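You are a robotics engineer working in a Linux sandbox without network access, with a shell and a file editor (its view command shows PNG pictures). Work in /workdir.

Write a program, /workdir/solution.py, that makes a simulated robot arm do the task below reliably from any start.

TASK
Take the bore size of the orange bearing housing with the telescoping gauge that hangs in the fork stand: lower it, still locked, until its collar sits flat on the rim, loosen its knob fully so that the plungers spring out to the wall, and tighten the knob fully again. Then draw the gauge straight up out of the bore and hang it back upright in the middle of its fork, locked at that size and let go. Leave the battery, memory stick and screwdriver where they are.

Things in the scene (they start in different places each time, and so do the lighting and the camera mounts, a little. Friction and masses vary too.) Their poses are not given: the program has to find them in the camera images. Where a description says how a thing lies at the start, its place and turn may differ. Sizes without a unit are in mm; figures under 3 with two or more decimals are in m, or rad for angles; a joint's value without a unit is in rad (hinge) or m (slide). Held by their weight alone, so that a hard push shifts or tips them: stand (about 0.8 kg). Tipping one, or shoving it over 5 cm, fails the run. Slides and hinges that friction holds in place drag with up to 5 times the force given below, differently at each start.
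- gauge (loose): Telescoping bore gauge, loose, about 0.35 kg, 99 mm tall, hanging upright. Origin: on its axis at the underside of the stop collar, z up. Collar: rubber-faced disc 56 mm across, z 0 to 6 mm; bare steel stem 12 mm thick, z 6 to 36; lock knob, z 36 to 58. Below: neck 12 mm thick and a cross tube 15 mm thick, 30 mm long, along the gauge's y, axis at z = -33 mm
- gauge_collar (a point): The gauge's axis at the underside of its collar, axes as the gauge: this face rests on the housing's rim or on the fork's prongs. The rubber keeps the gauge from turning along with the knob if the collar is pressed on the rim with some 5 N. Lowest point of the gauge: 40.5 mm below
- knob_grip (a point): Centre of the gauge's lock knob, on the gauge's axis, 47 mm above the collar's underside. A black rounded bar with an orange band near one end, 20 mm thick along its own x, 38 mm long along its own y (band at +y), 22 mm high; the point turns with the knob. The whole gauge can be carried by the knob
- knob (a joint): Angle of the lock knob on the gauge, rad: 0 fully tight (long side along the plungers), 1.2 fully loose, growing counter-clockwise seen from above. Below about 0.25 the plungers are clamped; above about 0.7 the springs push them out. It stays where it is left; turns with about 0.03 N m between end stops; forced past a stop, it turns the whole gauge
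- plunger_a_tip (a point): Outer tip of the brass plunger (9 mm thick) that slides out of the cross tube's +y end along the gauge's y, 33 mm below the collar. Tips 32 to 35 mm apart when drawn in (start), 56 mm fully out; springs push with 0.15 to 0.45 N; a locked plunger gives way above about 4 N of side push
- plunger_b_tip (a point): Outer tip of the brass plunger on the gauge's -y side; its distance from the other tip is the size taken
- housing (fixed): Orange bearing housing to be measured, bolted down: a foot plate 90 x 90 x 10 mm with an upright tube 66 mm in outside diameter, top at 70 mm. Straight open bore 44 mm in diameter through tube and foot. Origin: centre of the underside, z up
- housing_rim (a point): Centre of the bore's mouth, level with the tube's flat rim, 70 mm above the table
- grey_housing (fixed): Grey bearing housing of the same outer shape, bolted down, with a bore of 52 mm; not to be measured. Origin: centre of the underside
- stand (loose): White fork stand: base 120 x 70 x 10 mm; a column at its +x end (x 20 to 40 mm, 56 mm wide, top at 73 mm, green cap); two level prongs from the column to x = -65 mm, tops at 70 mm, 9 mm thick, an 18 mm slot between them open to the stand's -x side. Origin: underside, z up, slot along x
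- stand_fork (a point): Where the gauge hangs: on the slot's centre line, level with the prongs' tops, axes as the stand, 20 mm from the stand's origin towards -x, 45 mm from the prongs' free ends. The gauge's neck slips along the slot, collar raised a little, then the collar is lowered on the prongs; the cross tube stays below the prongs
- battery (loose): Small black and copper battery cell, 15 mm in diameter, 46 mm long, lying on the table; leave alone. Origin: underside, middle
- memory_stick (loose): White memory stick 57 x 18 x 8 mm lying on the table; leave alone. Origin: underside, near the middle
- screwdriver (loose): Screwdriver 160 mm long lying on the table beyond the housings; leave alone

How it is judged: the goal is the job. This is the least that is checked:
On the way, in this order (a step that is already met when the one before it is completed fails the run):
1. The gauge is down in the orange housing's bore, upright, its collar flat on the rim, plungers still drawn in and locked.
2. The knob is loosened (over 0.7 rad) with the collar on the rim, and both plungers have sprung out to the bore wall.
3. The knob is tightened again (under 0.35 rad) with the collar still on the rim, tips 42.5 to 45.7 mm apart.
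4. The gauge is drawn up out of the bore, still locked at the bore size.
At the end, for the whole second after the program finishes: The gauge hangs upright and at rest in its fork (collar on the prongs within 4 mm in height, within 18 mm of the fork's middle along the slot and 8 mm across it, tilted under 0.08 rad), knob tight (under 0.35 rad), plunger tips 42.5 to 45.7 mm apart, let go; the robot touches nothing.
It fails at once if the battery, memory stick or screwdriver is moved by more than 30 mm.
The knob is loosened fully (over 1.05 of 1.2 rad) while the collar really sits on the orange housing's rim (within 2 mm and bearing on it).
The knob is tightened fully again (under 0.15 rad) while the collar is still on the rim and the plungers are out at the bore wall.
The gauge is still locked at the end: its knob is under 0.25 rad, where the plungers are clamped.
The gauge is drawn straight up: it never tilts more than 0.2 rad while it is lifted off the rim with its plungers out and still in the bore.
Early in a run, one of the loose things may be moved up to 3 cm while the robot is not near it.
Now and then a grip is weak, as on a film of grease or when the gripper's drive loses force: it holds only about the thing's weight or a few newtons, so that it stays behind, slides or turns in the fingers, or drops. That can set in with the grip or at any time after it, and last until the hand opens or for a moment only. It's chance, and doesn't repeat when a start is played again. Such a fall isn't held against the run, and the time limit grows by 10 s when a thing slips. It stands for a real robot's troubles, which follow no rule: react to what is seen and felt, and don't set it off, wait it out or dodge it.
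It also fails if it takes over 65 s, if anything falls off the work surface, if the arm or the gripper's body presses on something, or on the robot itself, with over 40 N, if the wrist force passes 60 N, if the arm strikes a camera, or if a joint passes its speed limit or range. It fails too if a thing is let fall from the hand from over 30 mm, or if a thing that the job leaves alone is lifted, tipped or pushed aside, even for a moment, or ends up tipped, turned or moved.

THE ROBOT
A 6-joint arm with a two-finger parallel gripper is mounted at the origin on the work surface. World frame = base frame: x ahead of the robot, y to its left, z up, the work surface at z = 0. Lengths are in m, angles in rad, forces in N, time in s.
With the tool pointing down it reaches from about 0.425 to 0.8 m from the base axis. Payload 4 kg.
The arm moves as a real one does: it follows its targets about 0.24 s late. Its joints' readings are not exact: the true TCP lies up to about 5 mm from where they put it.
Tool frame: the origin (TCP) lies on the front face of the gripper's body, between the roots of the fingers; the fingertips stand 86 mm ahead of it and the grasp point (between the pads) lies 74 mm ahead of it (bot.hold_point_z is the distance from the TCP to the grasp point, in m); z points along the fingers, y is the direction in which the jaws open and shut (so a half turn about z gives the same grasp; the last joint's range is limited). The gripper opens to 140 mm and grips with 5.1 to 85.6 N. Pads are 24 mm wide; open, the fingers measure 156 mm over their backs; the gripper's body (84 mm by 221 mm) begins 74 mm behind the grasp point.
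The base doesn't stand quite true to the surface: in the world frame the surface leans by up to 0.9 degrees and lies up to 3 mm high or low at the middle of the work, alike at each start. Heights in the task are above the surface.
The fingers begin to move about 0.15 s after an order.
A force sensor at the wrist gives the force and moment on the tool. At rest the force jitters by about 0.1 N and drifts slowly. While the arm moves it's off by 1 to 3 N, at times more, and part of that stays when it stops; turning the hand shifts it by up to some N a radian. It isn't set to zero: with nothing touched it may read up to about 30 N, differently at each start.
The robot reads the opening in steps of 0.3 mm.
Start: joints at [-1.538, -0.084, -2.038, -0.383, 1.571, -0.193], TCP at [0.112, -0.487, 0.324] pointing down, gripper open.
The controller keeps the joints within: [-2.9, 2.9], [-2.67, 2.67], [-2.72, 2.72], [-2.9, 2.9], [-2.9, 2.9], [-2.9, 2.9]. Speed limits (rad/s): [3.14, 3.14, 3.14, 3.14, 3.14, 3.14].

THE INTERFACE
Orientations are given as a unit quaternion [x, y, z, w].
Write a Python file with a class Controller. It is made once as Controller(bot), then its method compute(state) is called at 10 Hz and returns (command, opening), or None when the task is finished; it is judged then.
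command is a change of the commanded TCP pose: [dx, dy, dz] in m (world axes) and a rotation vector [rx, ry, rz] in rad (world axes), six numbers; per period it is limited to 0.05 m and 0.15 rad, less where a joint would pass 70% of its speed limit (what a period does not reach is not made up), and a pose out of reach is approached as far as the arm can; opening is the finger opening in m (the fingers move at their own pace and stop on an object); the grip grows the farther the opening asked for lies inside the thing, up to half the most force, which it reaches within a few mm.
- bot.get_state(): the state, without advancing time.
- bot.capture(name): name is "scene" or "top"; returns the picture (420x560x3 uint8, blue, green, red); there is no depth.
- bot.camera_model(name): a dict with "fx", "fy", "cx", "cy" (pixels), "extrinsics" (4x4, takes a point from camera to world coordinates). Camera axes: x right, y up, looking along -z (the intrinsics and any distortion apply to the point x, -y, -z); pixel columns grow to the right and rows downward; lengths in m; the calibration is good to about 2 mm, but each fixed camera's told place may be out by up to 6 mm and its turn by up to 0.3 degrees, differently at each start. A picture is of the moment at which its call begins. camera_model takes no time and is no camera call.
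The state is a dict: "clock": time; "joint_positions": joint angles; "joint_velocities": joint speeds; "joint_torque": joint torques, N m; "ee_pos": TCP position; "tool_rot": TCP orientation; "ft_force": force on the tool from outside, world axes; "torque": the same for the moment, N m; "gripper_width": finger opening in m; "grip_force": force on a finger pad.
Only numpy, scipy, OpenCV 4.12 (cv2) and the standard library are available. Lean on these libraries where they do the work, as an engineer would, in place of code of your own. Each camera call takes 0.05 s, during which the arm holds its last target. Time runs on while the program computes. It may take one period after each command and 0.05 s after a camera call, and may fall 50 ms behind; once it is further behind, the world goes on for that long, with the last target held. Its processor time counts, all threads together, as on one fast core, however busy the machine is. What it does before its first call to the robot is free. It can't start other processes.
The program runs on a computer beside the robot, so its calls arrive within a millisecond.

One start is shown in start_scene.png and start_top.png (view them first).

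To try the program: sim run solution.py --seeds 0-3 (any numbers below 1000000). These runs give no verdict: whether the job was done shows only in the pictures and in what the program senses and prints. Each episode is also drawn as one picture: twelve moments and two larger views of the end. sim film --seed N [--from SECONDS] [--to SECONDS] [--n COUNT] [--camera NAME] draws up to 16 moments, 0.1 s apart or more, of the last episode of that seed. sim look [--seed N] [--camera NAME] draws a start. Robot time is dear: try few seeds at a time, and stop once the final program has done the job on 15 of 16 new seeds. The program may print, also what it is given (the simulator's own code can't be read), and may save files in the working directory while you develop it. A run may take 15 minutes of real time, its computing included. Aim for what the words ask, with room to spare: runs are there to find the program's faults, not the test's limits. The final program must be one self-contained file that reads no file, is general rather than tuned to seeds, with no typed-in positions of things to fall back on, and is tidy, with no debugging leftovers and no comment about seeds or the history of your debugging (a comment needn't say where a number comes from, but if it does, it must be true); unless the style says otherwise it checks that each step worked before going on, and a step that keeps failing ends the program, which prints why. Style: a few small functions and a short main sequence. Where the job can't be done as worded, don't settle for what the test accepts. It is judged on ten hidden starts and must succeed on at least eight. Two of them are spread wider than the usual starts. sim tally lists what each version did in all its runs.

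```bash
cd /workdir; ls -la; sim --help; nproc; python3 -c "import numpy, scipy, cv2; print(numpy.__version__, scipy.__version__, cv2.__version__)"
```

View /workdir/start_scene.png

View /workdir/start_top.png

```text
total 604
drwxr-xr-x  3 agent agent   4096 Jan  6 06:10 .
drwxr-xr-x 23 root  root    4096 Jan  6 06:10 ..
drwxr-xr-x  2 agent agent   4096 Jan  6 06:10 pics
-rw-r--r--  1 agent agent 307827 Jan  1  1970 start_scene.png
-rw-r--r--  1 agent agent 292900 Jan  1  1970 start_top.png
usage: sim [-h] {run,look,film,tally} ...

positional arguments:
  {run,look,film,tally}

options:
  -h, --help            show this help message and exit
4
2.3.5 1.16.1 4.12.0
```

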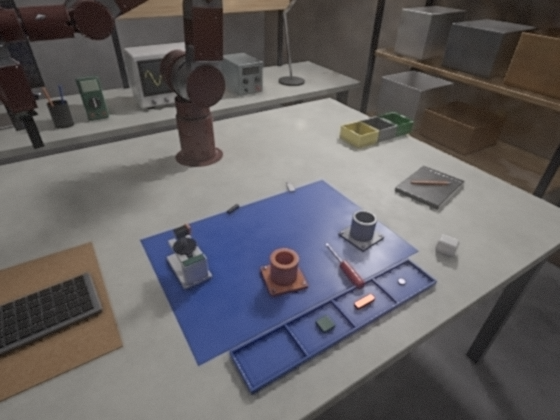

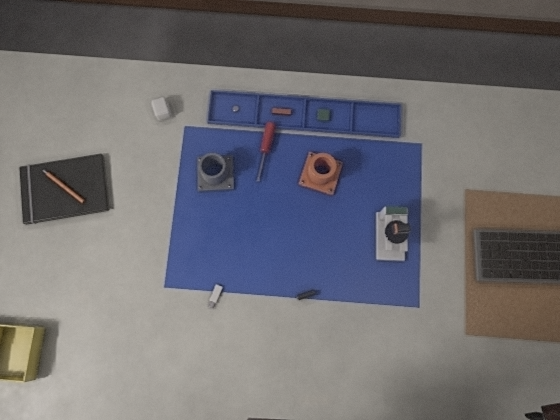

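```bash
cd /workdir; for c in run look film tally; do sim $c --help; done; ls pics; python3 -c "
import cv2
a=cv2.imread('start_scene.png');b=cv2.imread('start_top.png')
a=cv2.resize(a[200:320,140:330],None,fx=6,fy=6,interpolation=cv2.INTER_CUBIC)
b=cv2.resize(b[145:275,270:460],None,fx=6,fy=6,interpolation=cv2.INTER_CUBIC)
import numpy as np
cv2.imwrite('/tmp/z.png',np.vstack([a,b]))"
```

View /tmp/z.png

```text
usage: sim run [-h] [--seeds SEEDS] [--film] program

positional arguments:
  program

options:
  -h, --help     show this help message and exit
  --seeds SEEDS
  --film
usage: sim look [-h] [--seed SEED] [--camera CAMERA]

options:
  -h, --help       show this help message and exit
  --seed SEED
  --camera CAMERA
usage: sim film [-h] [--seed SEED] [--from START] [--to STOP] [--n N]
                [--camera CAMERA]

options:
  -h, --help       show this help message and exit
  --seed SEED
  --from START
  --to STOP
  --n N
  --camera CAMERA
usage: sim tally [-h] [program]

positional arguments:
  program

options:
  -h, --help  show this help message and exit
```

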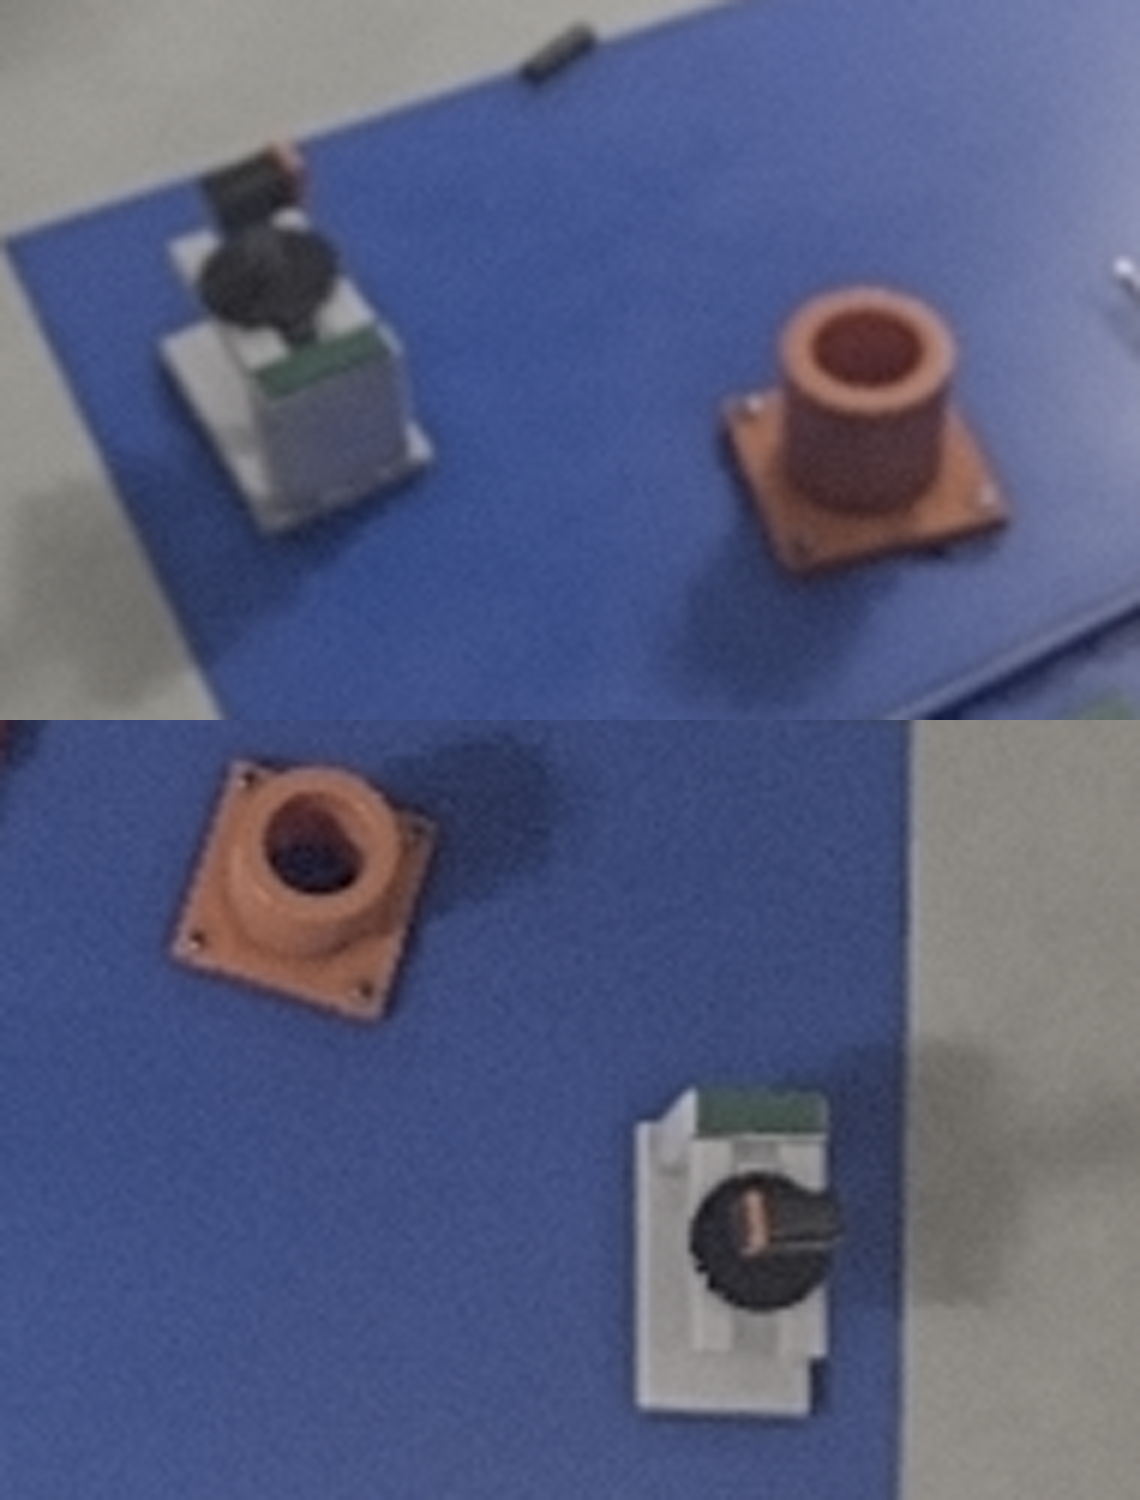

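```bash
cd /workdir; mkdir -p data; cat > grab.py <<'E'
import numpy as np, pickle, time, glob
class Controller:
    def __init__(s, bot):
        s.bot=bot
    def compute(s, st):
        b=s.bot
        d={'st':st,'hz':b.hold_point_z}
        for n in('top','scene'):
            d[n]=[b.capture(n) for _ in range(3)]; d[n+'_m']=b.camera_model(n)
        k=len(glob.glob('data/g*.pkl'))
        name='data/g%d.pkl'%time.time_ns()
        pickle.dump(d,open(name,'wb'))
        print(name, st, d['top_m'], d['scene_m'], [x for x in dir(b) if x[0]!='_'])
        return None
E
time sim run grab.py --seeds 0-1; ls data pics
```

```text
seed 0: ran (1.6 s)
  peaks (forces smoothed over 0.04 s; joint_speed as a share of its limit): {'wrist_N': 0.09, 'joint_speed': 0.0}
  printed:
    data/g1799215835368572175.pkl {'clock': 0.0, 'joint_positions': array([-1.53741878, -0.08378106, -2.04725213, -0.37862056,  1.57084997,
           -0.19250297]), 'joint_velocities': array([ 5.08865484e-06, -5.43407646e-04, -2.72822438e-03, -1.39596771e-03,
           -2.84620378e-03, -1.45196697e-04]), 'joint_torque': array([-1.23713661e-01, -2.59512631e+01,  2.58151575e+01, -6.10255476e+00,
           -1.54615233e-02,  7.22010026e-03]), 'ee_pos': array([ 0.11187439, -0.48372971,  0.31860552]), 'tool_rot': array([ 0.78227354, -0.62289544, -0.00453781, -0.00536546]), 'ft_force': array([ 2.58330143,  4.86316834, -8.13930406]), 'torque': array([ 0.16776258, -0.01013588,  0.04783862]), 'grip_force': 0.0, 'gripper_width': 0.140436} {'fx': 498.6395831687113, 'fy': 498.6395831687113, 'cx': 278.1507549399928, 'cy': 211.69849434212958, 'extrinsics': array([[-0.02565595,  0.97692344, -0.21204329,  0.3152854 ],
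           [-0.99966471, -0.02581444,  0.00202137,  0.00779746],
           [-0.00349906,  0.21202406,  0.97725818,  1.20872786],
           [ 0.        ,  0.        ,  0.        ,  1.        ]])} {'fx': 355.31344519275405, 'fy': 355.31344519275405, 'cx': 278.84548460545983, 'cy': 207.76382219326337, 'extrinsics': array([[ 0.53243264, -0.51778755,  0.66963537,  1.16975769],
           [ 0.84643937,  0.31869066, -0.42658722, -0.37739521],
           [ 0.00747501,  0.7939347 ,  0.60795708,  0.65382649],
           [ 0.        ,  0.        ,  0.        ,  1.        ]])} ['MotionError', 'camera_model', 'capture', 'get_state', 'hold_point_z']
seed 1: ran (1.6 s)
  peaks (forces smoothed over 0.04 s; joint_speed as a share of its limit): {'wrist_N': 0.09, 'joint_speed': 0.0}
  printed:
    data/g1799215835241966303.pkl {'clock': 0.0, 'joint_positions': array([-1.53741749, -0.08377988, -2.04725392, -0.37862184,  1.57085034,
           -0.19249957]), 'joint_velocities': array([-0.00185901,  0.00077065, -0.00233064, -0.00038626,  0.00234101,
            0.00220687]), 'joint_torque': array([-1.19756723e-01, -2.59751907e+01,  2.58241886e+01, -6.09984493e+00,
            4.70215120e-03,  1.69135157e-02]), 'ee_pos': array([ 0.11187506, -0.48372928,  0.31860431]), 'tool_rot': array([ 0.78227288, -0.62289626, -0.00453823, -0.00536621]), 'ft_force': array([ 0.69604365, -4.70887998, -2.10079059]), 'torque': array([ 0.01646824, -0.00150848,  0.01829606]), 'grip_force': 0.0, 'gripper_width': 0.140436} {'fx': 498.6395831687113, 'fy': 498.6395831687113, 'cx': 278.1507549399928, 'cy': 211.69849434212958, 'extrinsics': array([[-4.05128956e-02,  9.74910457e-01, -2.18879659e-01,
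             2.96769959e-01],
           [-9.99131567e-01, -4.16618394e-02, -6.34366969e-04,
             1.80271707e-02],
           [-9.73738020e-03,  2.18663877e-01,  9.75751655e-01,
             1.23034834e+00],
           [ 0.00000000e+00,  0.00000000e+00,  0.00000000e+00,
             1.00000000e+00]])} {'fx': 355.31344519275405, 'fy': 355.31344519275405, 'cx': 278.84548460545983, 'cy': 207.76382219326337, 'extrinsics': array([[ 0.55611744, -0.48336386,  0.67608637,  1.17316444],
           [ 0.83103542,  0.31297826, -0.45980946, -0.40102439],
           [ 0.01065494,  0.81755978,  0.57574516,  0.61700249],
           [ 0.        ,  0.        ,  0.        ,  1.        ]])} ['MotionError', 'camera_model', 'capture', 'get_state', 'hold_point_z']
2 run
data:
g1799215835241966303.pkl
g1799215835368572175.pkl

pics:

real	0m3.111s
user	0m0.026s
sys	0m0.009s
```

```bash
cd /workdir; sed -i 's/print(name, st.*/print(name)/' grab.py; sim run grab.py --seeds 2-15 | grep -v peaks | tr -d '\n' ; echo; sim look --seed 3; sim look --seed 3 --camera foo; ls pics; sim tally
```

```text
seed 2: ran (1.6 s)  printed:    data/g1799215845264261895.pklseed 3: ran (1.6 s)  printed:    data/g1799215845289664444.pklseed 4: ran (1.6 s)  printed:    data/g1799215845325169802.pklseed 5: ran (1.6 s)  printed:    data/g1799215845326017402.pklseed 6: ran (1.6 s)  printed:    data/g1799215849471334854.pklseed 7: ran (1.6 s)  printed:    data/g1799215849492809123.pklseed 8: ran (1.6 s)  printed:    data/g1799215849779405806.pklseed 9: ran (1.6 s)  printed:    data/g1799215849677164432.pklseed 10: ran (1.6 s)  printed:    data/g1799215853706401172.pklseed 11: ran (1.6 s)  printed:    data/g1799215853911950090.pklseed 12: ran (1.6 s)  printed:    data/g1799215853592533369.pklseed 13: ran (1.6 s)  printed:    data/g1799215854053534111.pklseed 14: ran (1.6 s)  printed:    data/g1799215856663649676.pklseed 15: ran (1.6 s)  printed:    data/g1799215856681703165.pkl14 run
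picture: /workdir/pics/look_1.png
look_1.png
version 1, grab.py: 2 runs, on seeds 0-1; peak wrist force 0 N, highest fall 0 mm, largest shift of a thing to be left alone 0 mm
version 2, grab.py: 14 runs, on seeds 2-15; peak wrist force 0 N, highest fall 0 mm, largest shift of a thing to be left alone 0 mm
The program as it stands hasn't run.
refused: cameras: scene, top
```

```bash
cd /workdir/data; mv g1799215835368572175.pkl s0.pkl; mv g1799215835241966303.pkl s1.pkl; i=2; for n in 45264261895 45289664444 45325169802 45326017402 49471334854 49492809123 49779405806 49677164432 53706401172 53911950090 53592533369 54053534111 56663649676 56681703165; do mv g17992158$n.pkl s$i.pkl; i=$((i+1)); done; cd ..; python3 -c "
import pickle,cv2,numpy as np
D=[pickle.load(open(f'data/s{i}.pkl','rb')) for i in range(16)]
for n,(a,b,c,d) in {'top':(70,330,120,500),'scene':(140,400,90,470)}.items():
  I=[x[n][0][a:b,c:d] for x in D]
  cv2.imwrite(f'/tmp/{n}.png',np.vstack([np.hstack(I[r*4:r*4+4]) for r in range(4)]))
"
```

View /tmp/top.png

View /tmp/scene.png

View /workdir/pics/look_1.png

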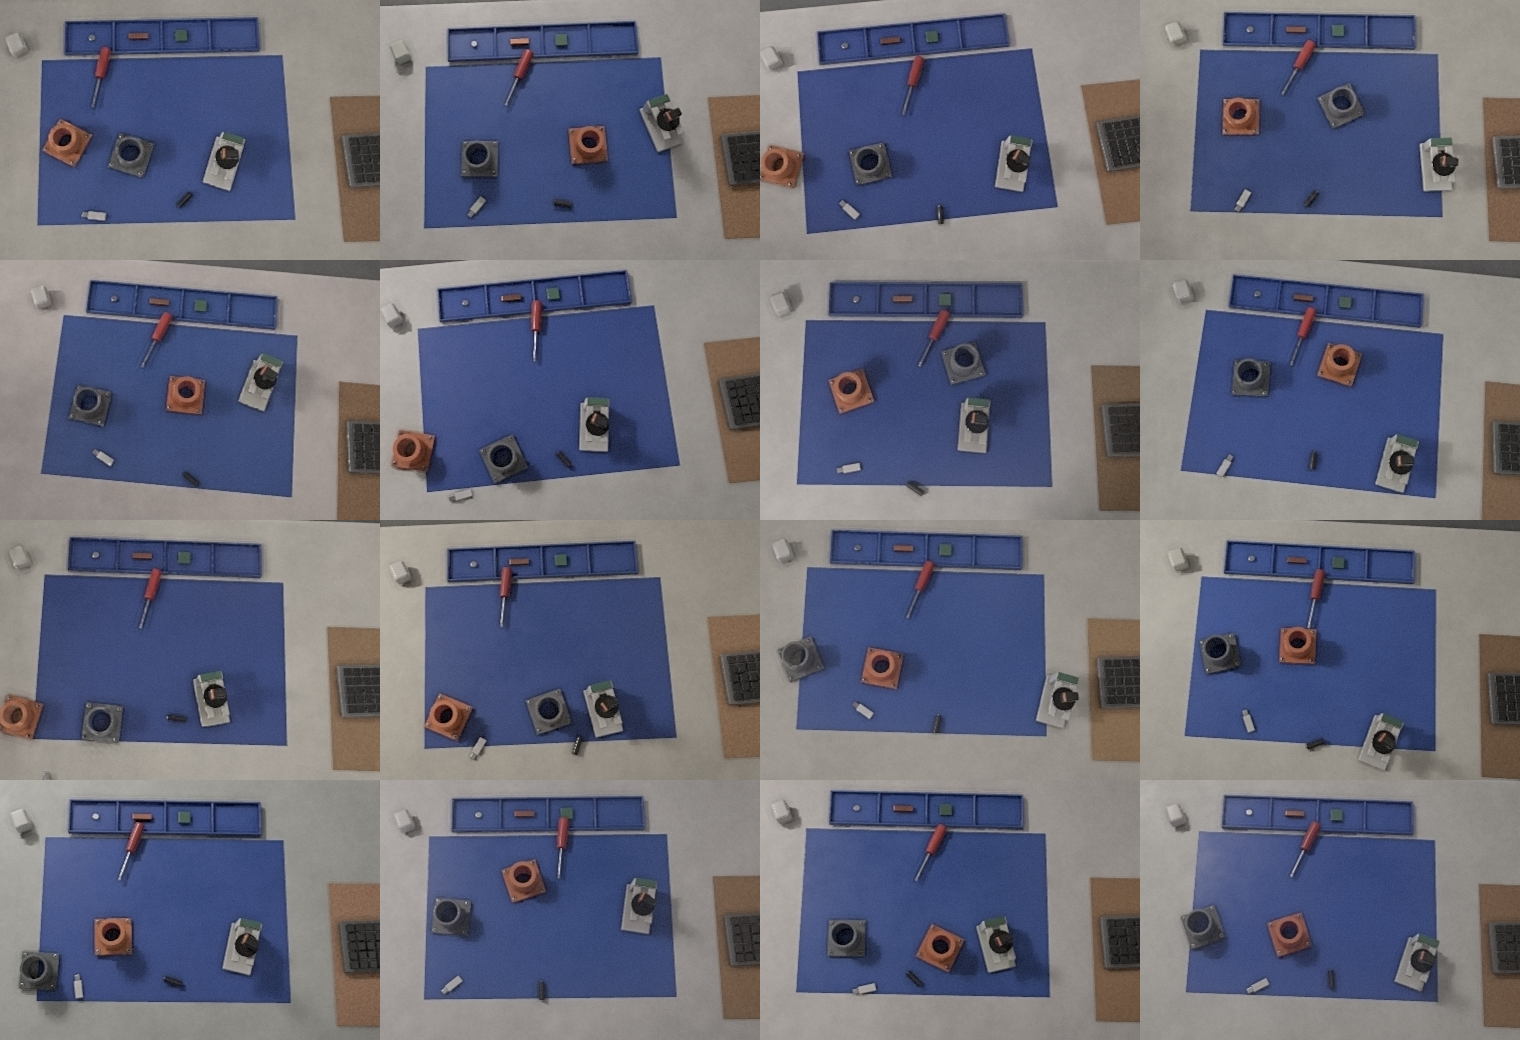

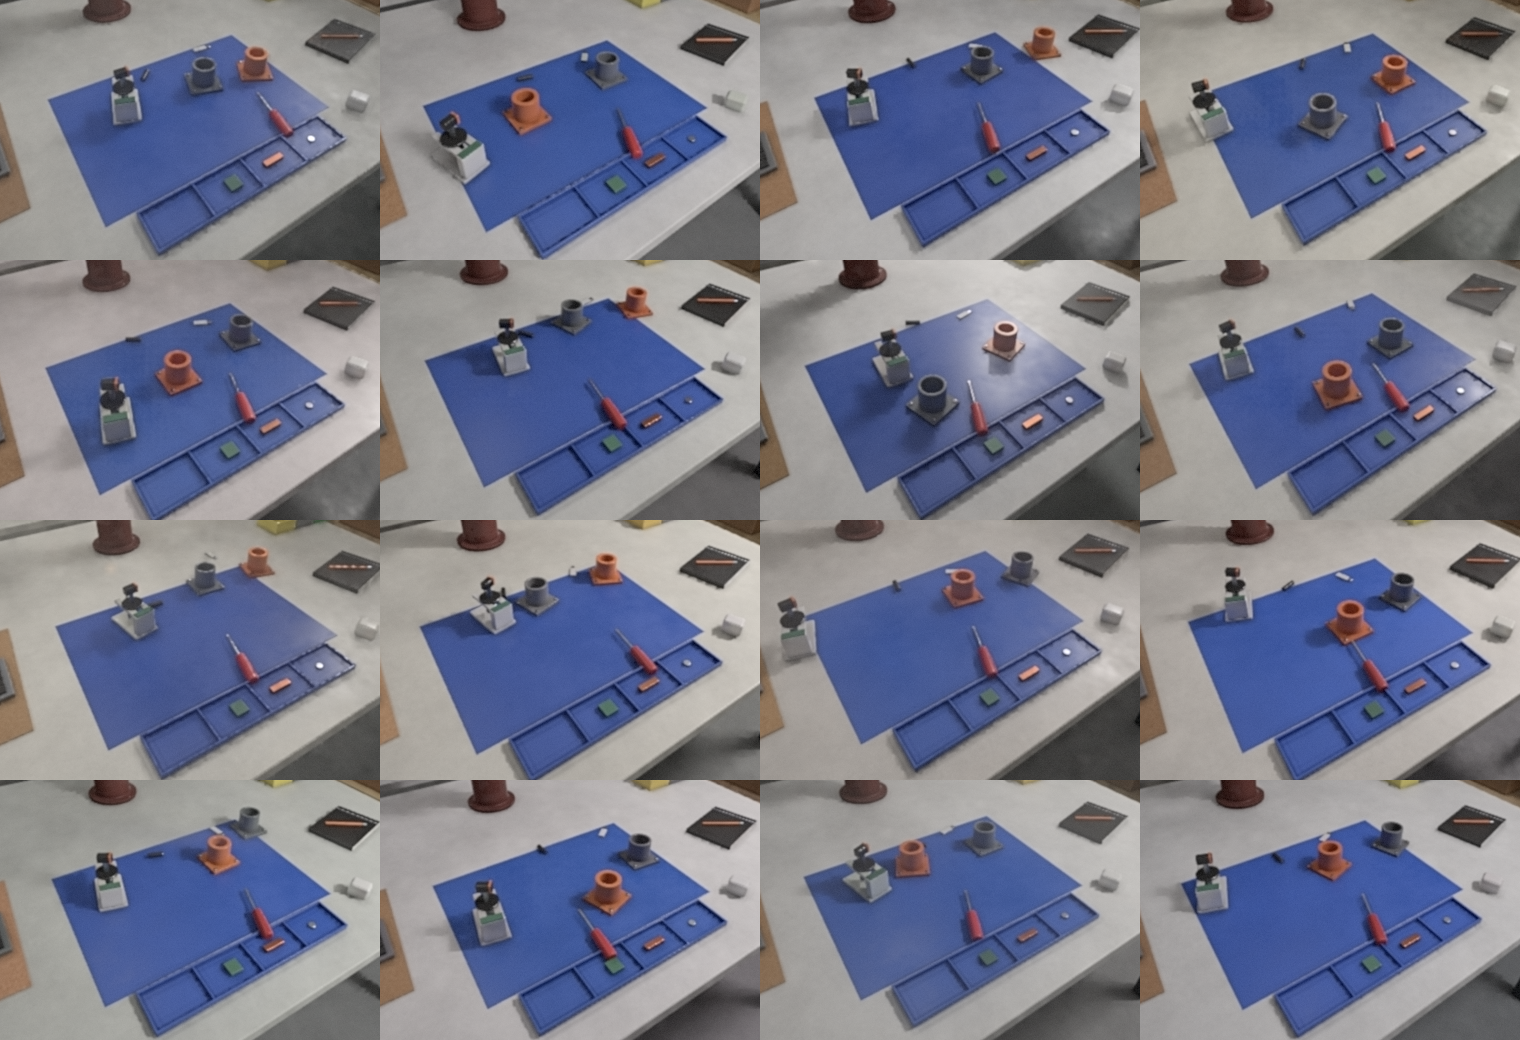

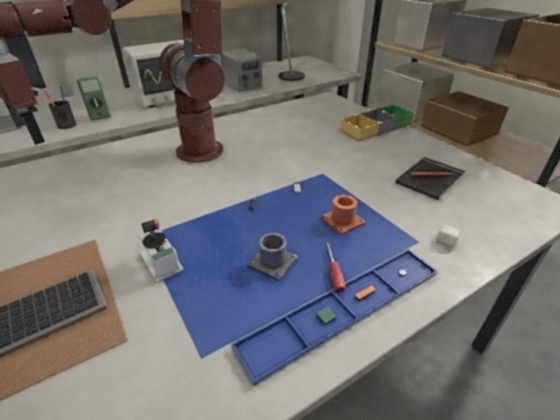

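```bash
cd /workdir; cat > /tmp/zoom.py <<'E'
import pickle,cv2,numpy as np
D=[pickle.load(open(f'data/s{i}.pkl','rb')) for i in range(16)]
T=[(226,160),(665-380,122),(1016-760,162),(1440-1140,163),(263,380-260),(595-380,423-260),(975-760,422-260),(1400-1140,462-260),(212,698-520),(604-380,708-520),(1060-760,700-520),(1382-1140,741-520),(243,945-780),(640-380,905-780),(998-760,944-780),(1418-1140,962-780)]
S=[(125,97),(460-380,147),(860-760,97),(1208-1140,110),(117,411-260),(510-380,346-260),(892-760,358-260),(1234-1140,350-260),(135,612-520),(492-380,605-520),(796-760,628-520),(1237-1140,594-520),(109,881-780),(489-380,912-780),(868-760,872-780),(1211-1140,882-780)]
for n,P,(a,c) in (('top',T,(70,120)),('scene',S,(140,90))):
  I=[]
  for x,(u,v) in zip(D,P):
    im=np.mean(x[n],0).astype(np.uint8); u+=c;v+=a
    I.append(cv2.resize(im[v-36:v+36,u-36:u+36],None,fx=5,fy=5,interpolation=cv2.INTER_CUBIC))
  cv2.imwrite(f'/tmp/{n}.png',np.vstack([np.hstack(I[r*4:r*4+4]) for r in range(4)]))
print([np.std(x['top'][0].astype(float)-x['top'][1])/1.41 for x in D])
E
python3 /tmp/zoom.py
```

View /tmp/top.png

View /tmp/scene.png

```text
[np.float64(2.1217474770396203), np.float64(2.2567371108799716), np.float64(2.0617959141416105), np.float64(2.0364152051417728), np.float64(2.0518833199878967), np.float64(2.099536835558282), np.float64(2.193632486700973), np.float64(2.109397157580689), np.float64(2.072398041909192), np.float64(2.0680547831443175), np.float64(2.0568817677555526), np.float64(2.1411848359687284), np.float64(2.081450514777925), np.float64(2.102208890240581), np.float64(2.1465761573684494), np.float64(2.0940043799990735)]
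```

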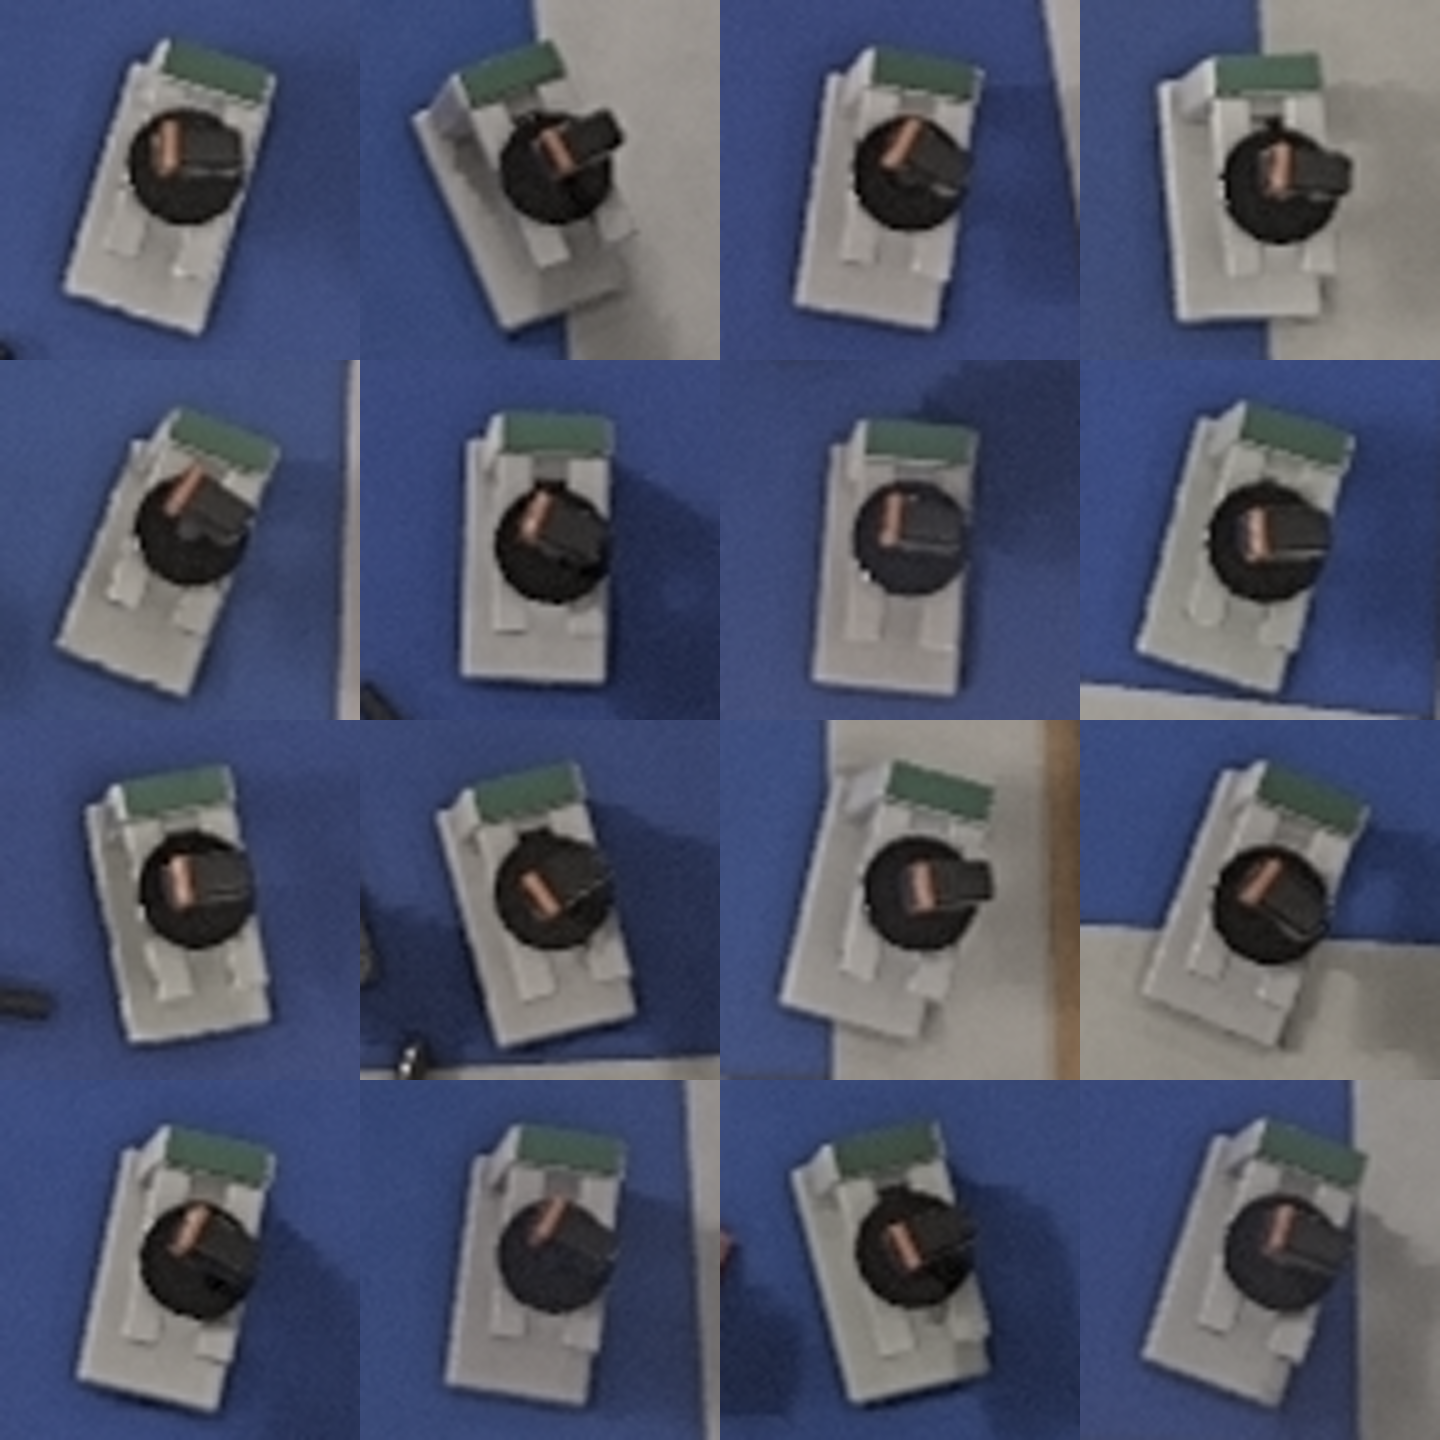

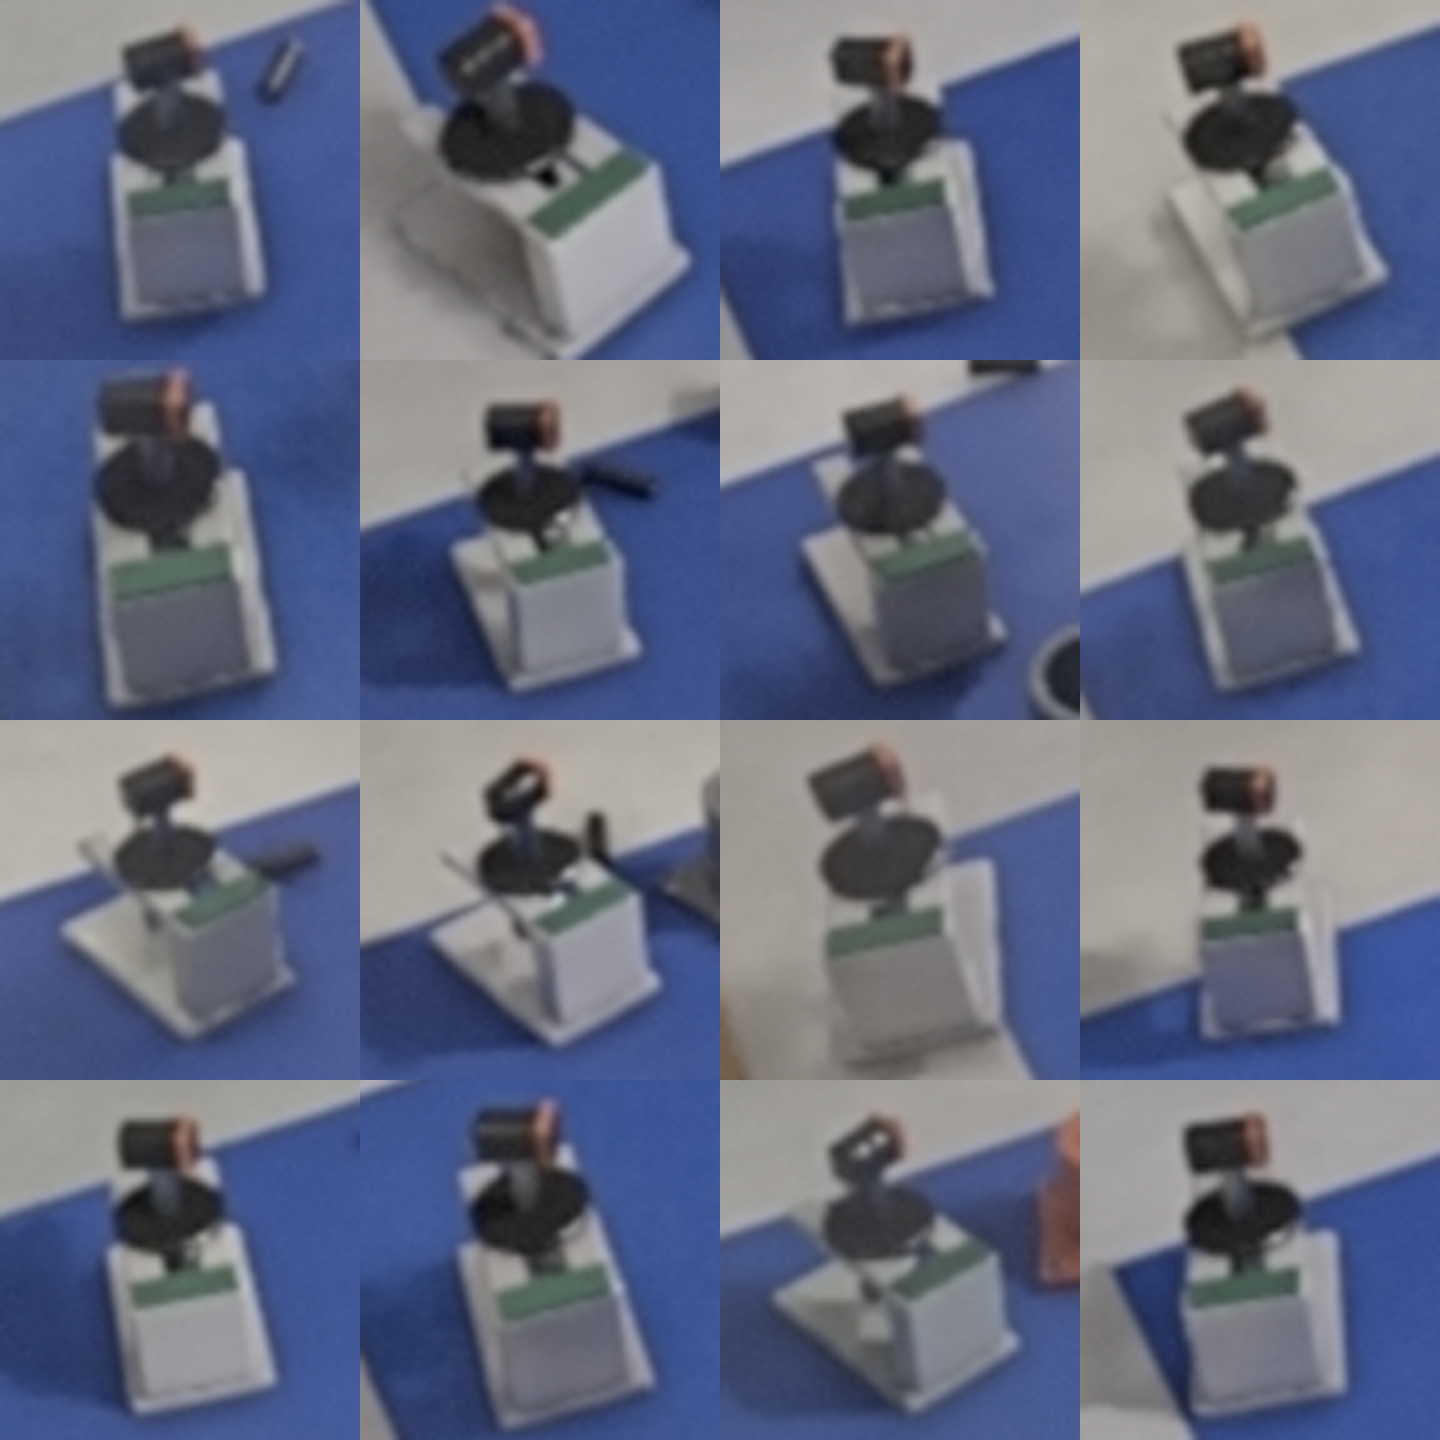

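```bash
cd /workdir; cat > vis.py <<'E'
import cv2, numpy as np
from scipy.ndimage import map_coordinates
from scipy.optimize import minimize
from scipy.spatial.transform import Rotation as Rot
cv2.setNumThreads(1)
RIM=0.070
class View:
    def __init__(s,img,m):
        s.img=img.astype(np.float32); s.m=m
        T=np.asarray(m['extrinsics']); s.eye=T[:3,3]
        K=np.array([[m['fx'],0,m['cx']],[0,m['fy'],m['cy']],[0,0,1]])
        s.M=K@np.diag([1,-1,-1])@T[:3,:3].T
    def px(s,P):
        h=(P-s.eye)@s.M.T
        return h[...,:2]/h[...,2:]
    def at(s,uv):
        uv=uv.astype(np.float32)
        return np.stack([map_coordinates(s.img[...,c],[uv[...,1],uv[...,0]],order=1,mode='nearest') for c in range(3)],-1)
    def plan(s,z,x,y):
        X,Y=np.meshgrid(x,y,indexing='ij')
        return cv2.remap(s.img,s.px(np.stack([X,Y,X*0+z],-1)).astype(np.float32),None,cv2.INTER_CUBIC)
E
cat > /tmp/t1.py <<'E'
import sys; sys.path.insert(0,'/workdir')
from vis import *
import pickle
D=[pickle.load(open(f'data/s{i}.pkl','rb')) for i in range(16)]
gx=np.arange(.25,.85,.002); gy=np.arange(-.5,.5,.002)
def ring(a,b):
    r=np.hypot(*np.mgrid[-45:46,-45:46])*2
    k=((r>=a)&(r<=b)).astype(np.float32); return k/k.sum()
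out=[];res=[]
for d in D:
    v=View(np.mean(d['top'],0),d['top_m'])
    p=v.plan(.072,gx,gy)
    h,s,val=cv2.split(cv2.cvtColor(np.clip(p,0,255)/255,cv2.COLOR_BGR2HSV))
    O=((h>6)&(h<32)&(s>.42)&(val>.25)).astype(np.float32)
    G=((h>95)&(h<175)&(s>.2)).astype(np.float32)
    K=(val<.55*np.median(val)).astype(np.float32)
    f=lambda m,a,b:cv2.filter2D(m,-1,ring(a,b))
    sh=f(O,23,36)-f(O,72,88)
    sg=f(K,0,28)*np.minimum(f(G,38,64),.1)*10
    a=np.unravel_index(sh.argmax(),sh.shape);b=np.unravel_index(sg.argmax(),sg.shape)
    def second(s,a):
        s=s.copy(); cv2.circle(s,(int(a[1]),int(a[0])),30,0,-1); return s.max()
    print(np.round([gx[a[0]],gy[a[1]],sh.max(),second(sh,a),gx[b[0]],gy[b[1]],sg.max(),second(sg,b),np.median(val)],3))
    res.append((gx[a[0]],gy[a[1]],gx[b[0]],gy[b[1]]))
    o=p.copy(); o[O>0]=(0,128,255); o[G>0]=(0,255,0); o[K>0]=0
    out.append(o[::-1,::-1])
np.save('/tmp/res.npy',res)
cv2.imwrite('/tmp/z.png',np.vstack([np.hstack(out[r*3:r*3+3]) for r in range(5)]))
E
python3 /tmp/t1.py
```

View /tmp/z.png

```text
[ 0.572  0.222  0.939  0.204  0.522 -0.152  0.039  0.02   0.513]
[ 0.55  -0.102  0.922  0.233  0.598 -0.294  0.278  0.017  0.52 ]
[ 0.544  0.34   1.     0.174  0.494 -0.224  0.15   0.012  0.502]
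[ 0.606  0.174  0.898  0.206  0.496 -0.312  0.083  0.021  0.499]
[ 0.594 -0.036  0.91   0.231  0.784 -0.012  0.014  0.006  0.506]
[ 0.468  0.312  1.     0.124  0.484 -0.124  0.295  0.137  0.529]
[ 0.596  0.166  0.73   0.222  0.25  -0.5   -0.    -0.     0.499]
[ 0.668 -0.058  0.993  0.19   0.444 -0.218  0.188  0.003  0.522]
[ 0.426  0.318  0.998  0.178  0.482 -0.138  0.004  0.004  0.509]
[ 0.452  0.232  0.976  0.175  0.458 -0.142  0.296  0.071  0.513]
[ 0.526  0.09   0.723  0.189  0.462 -0.34   0.045  0.009  0.51 ]
[ 0.602  0.034  0.939  0.202  0.38  -0.182  0.204  0.128  0.525]
[ 0.524  0.118  0.944  0.168  0.502 -0.198  0.289  0.073  0.531]
[ 0.668  0.056  0.677  0.178  0.6   -0.23   0.215  0.085  0.519]
[ 0.484 -0.042  0.978  0.165  0.498 -0.184  0.013  0.001  0.526]
[ 0.522  0.056  0.369  0.183  0.25  -0.5   -0.    -0.     0.526]
[ WARN:0@1.522] global loadsave.cpp:1063 imwrite_ Unsupported depth image for selected encoder is fallbacked to CV_8U.
```

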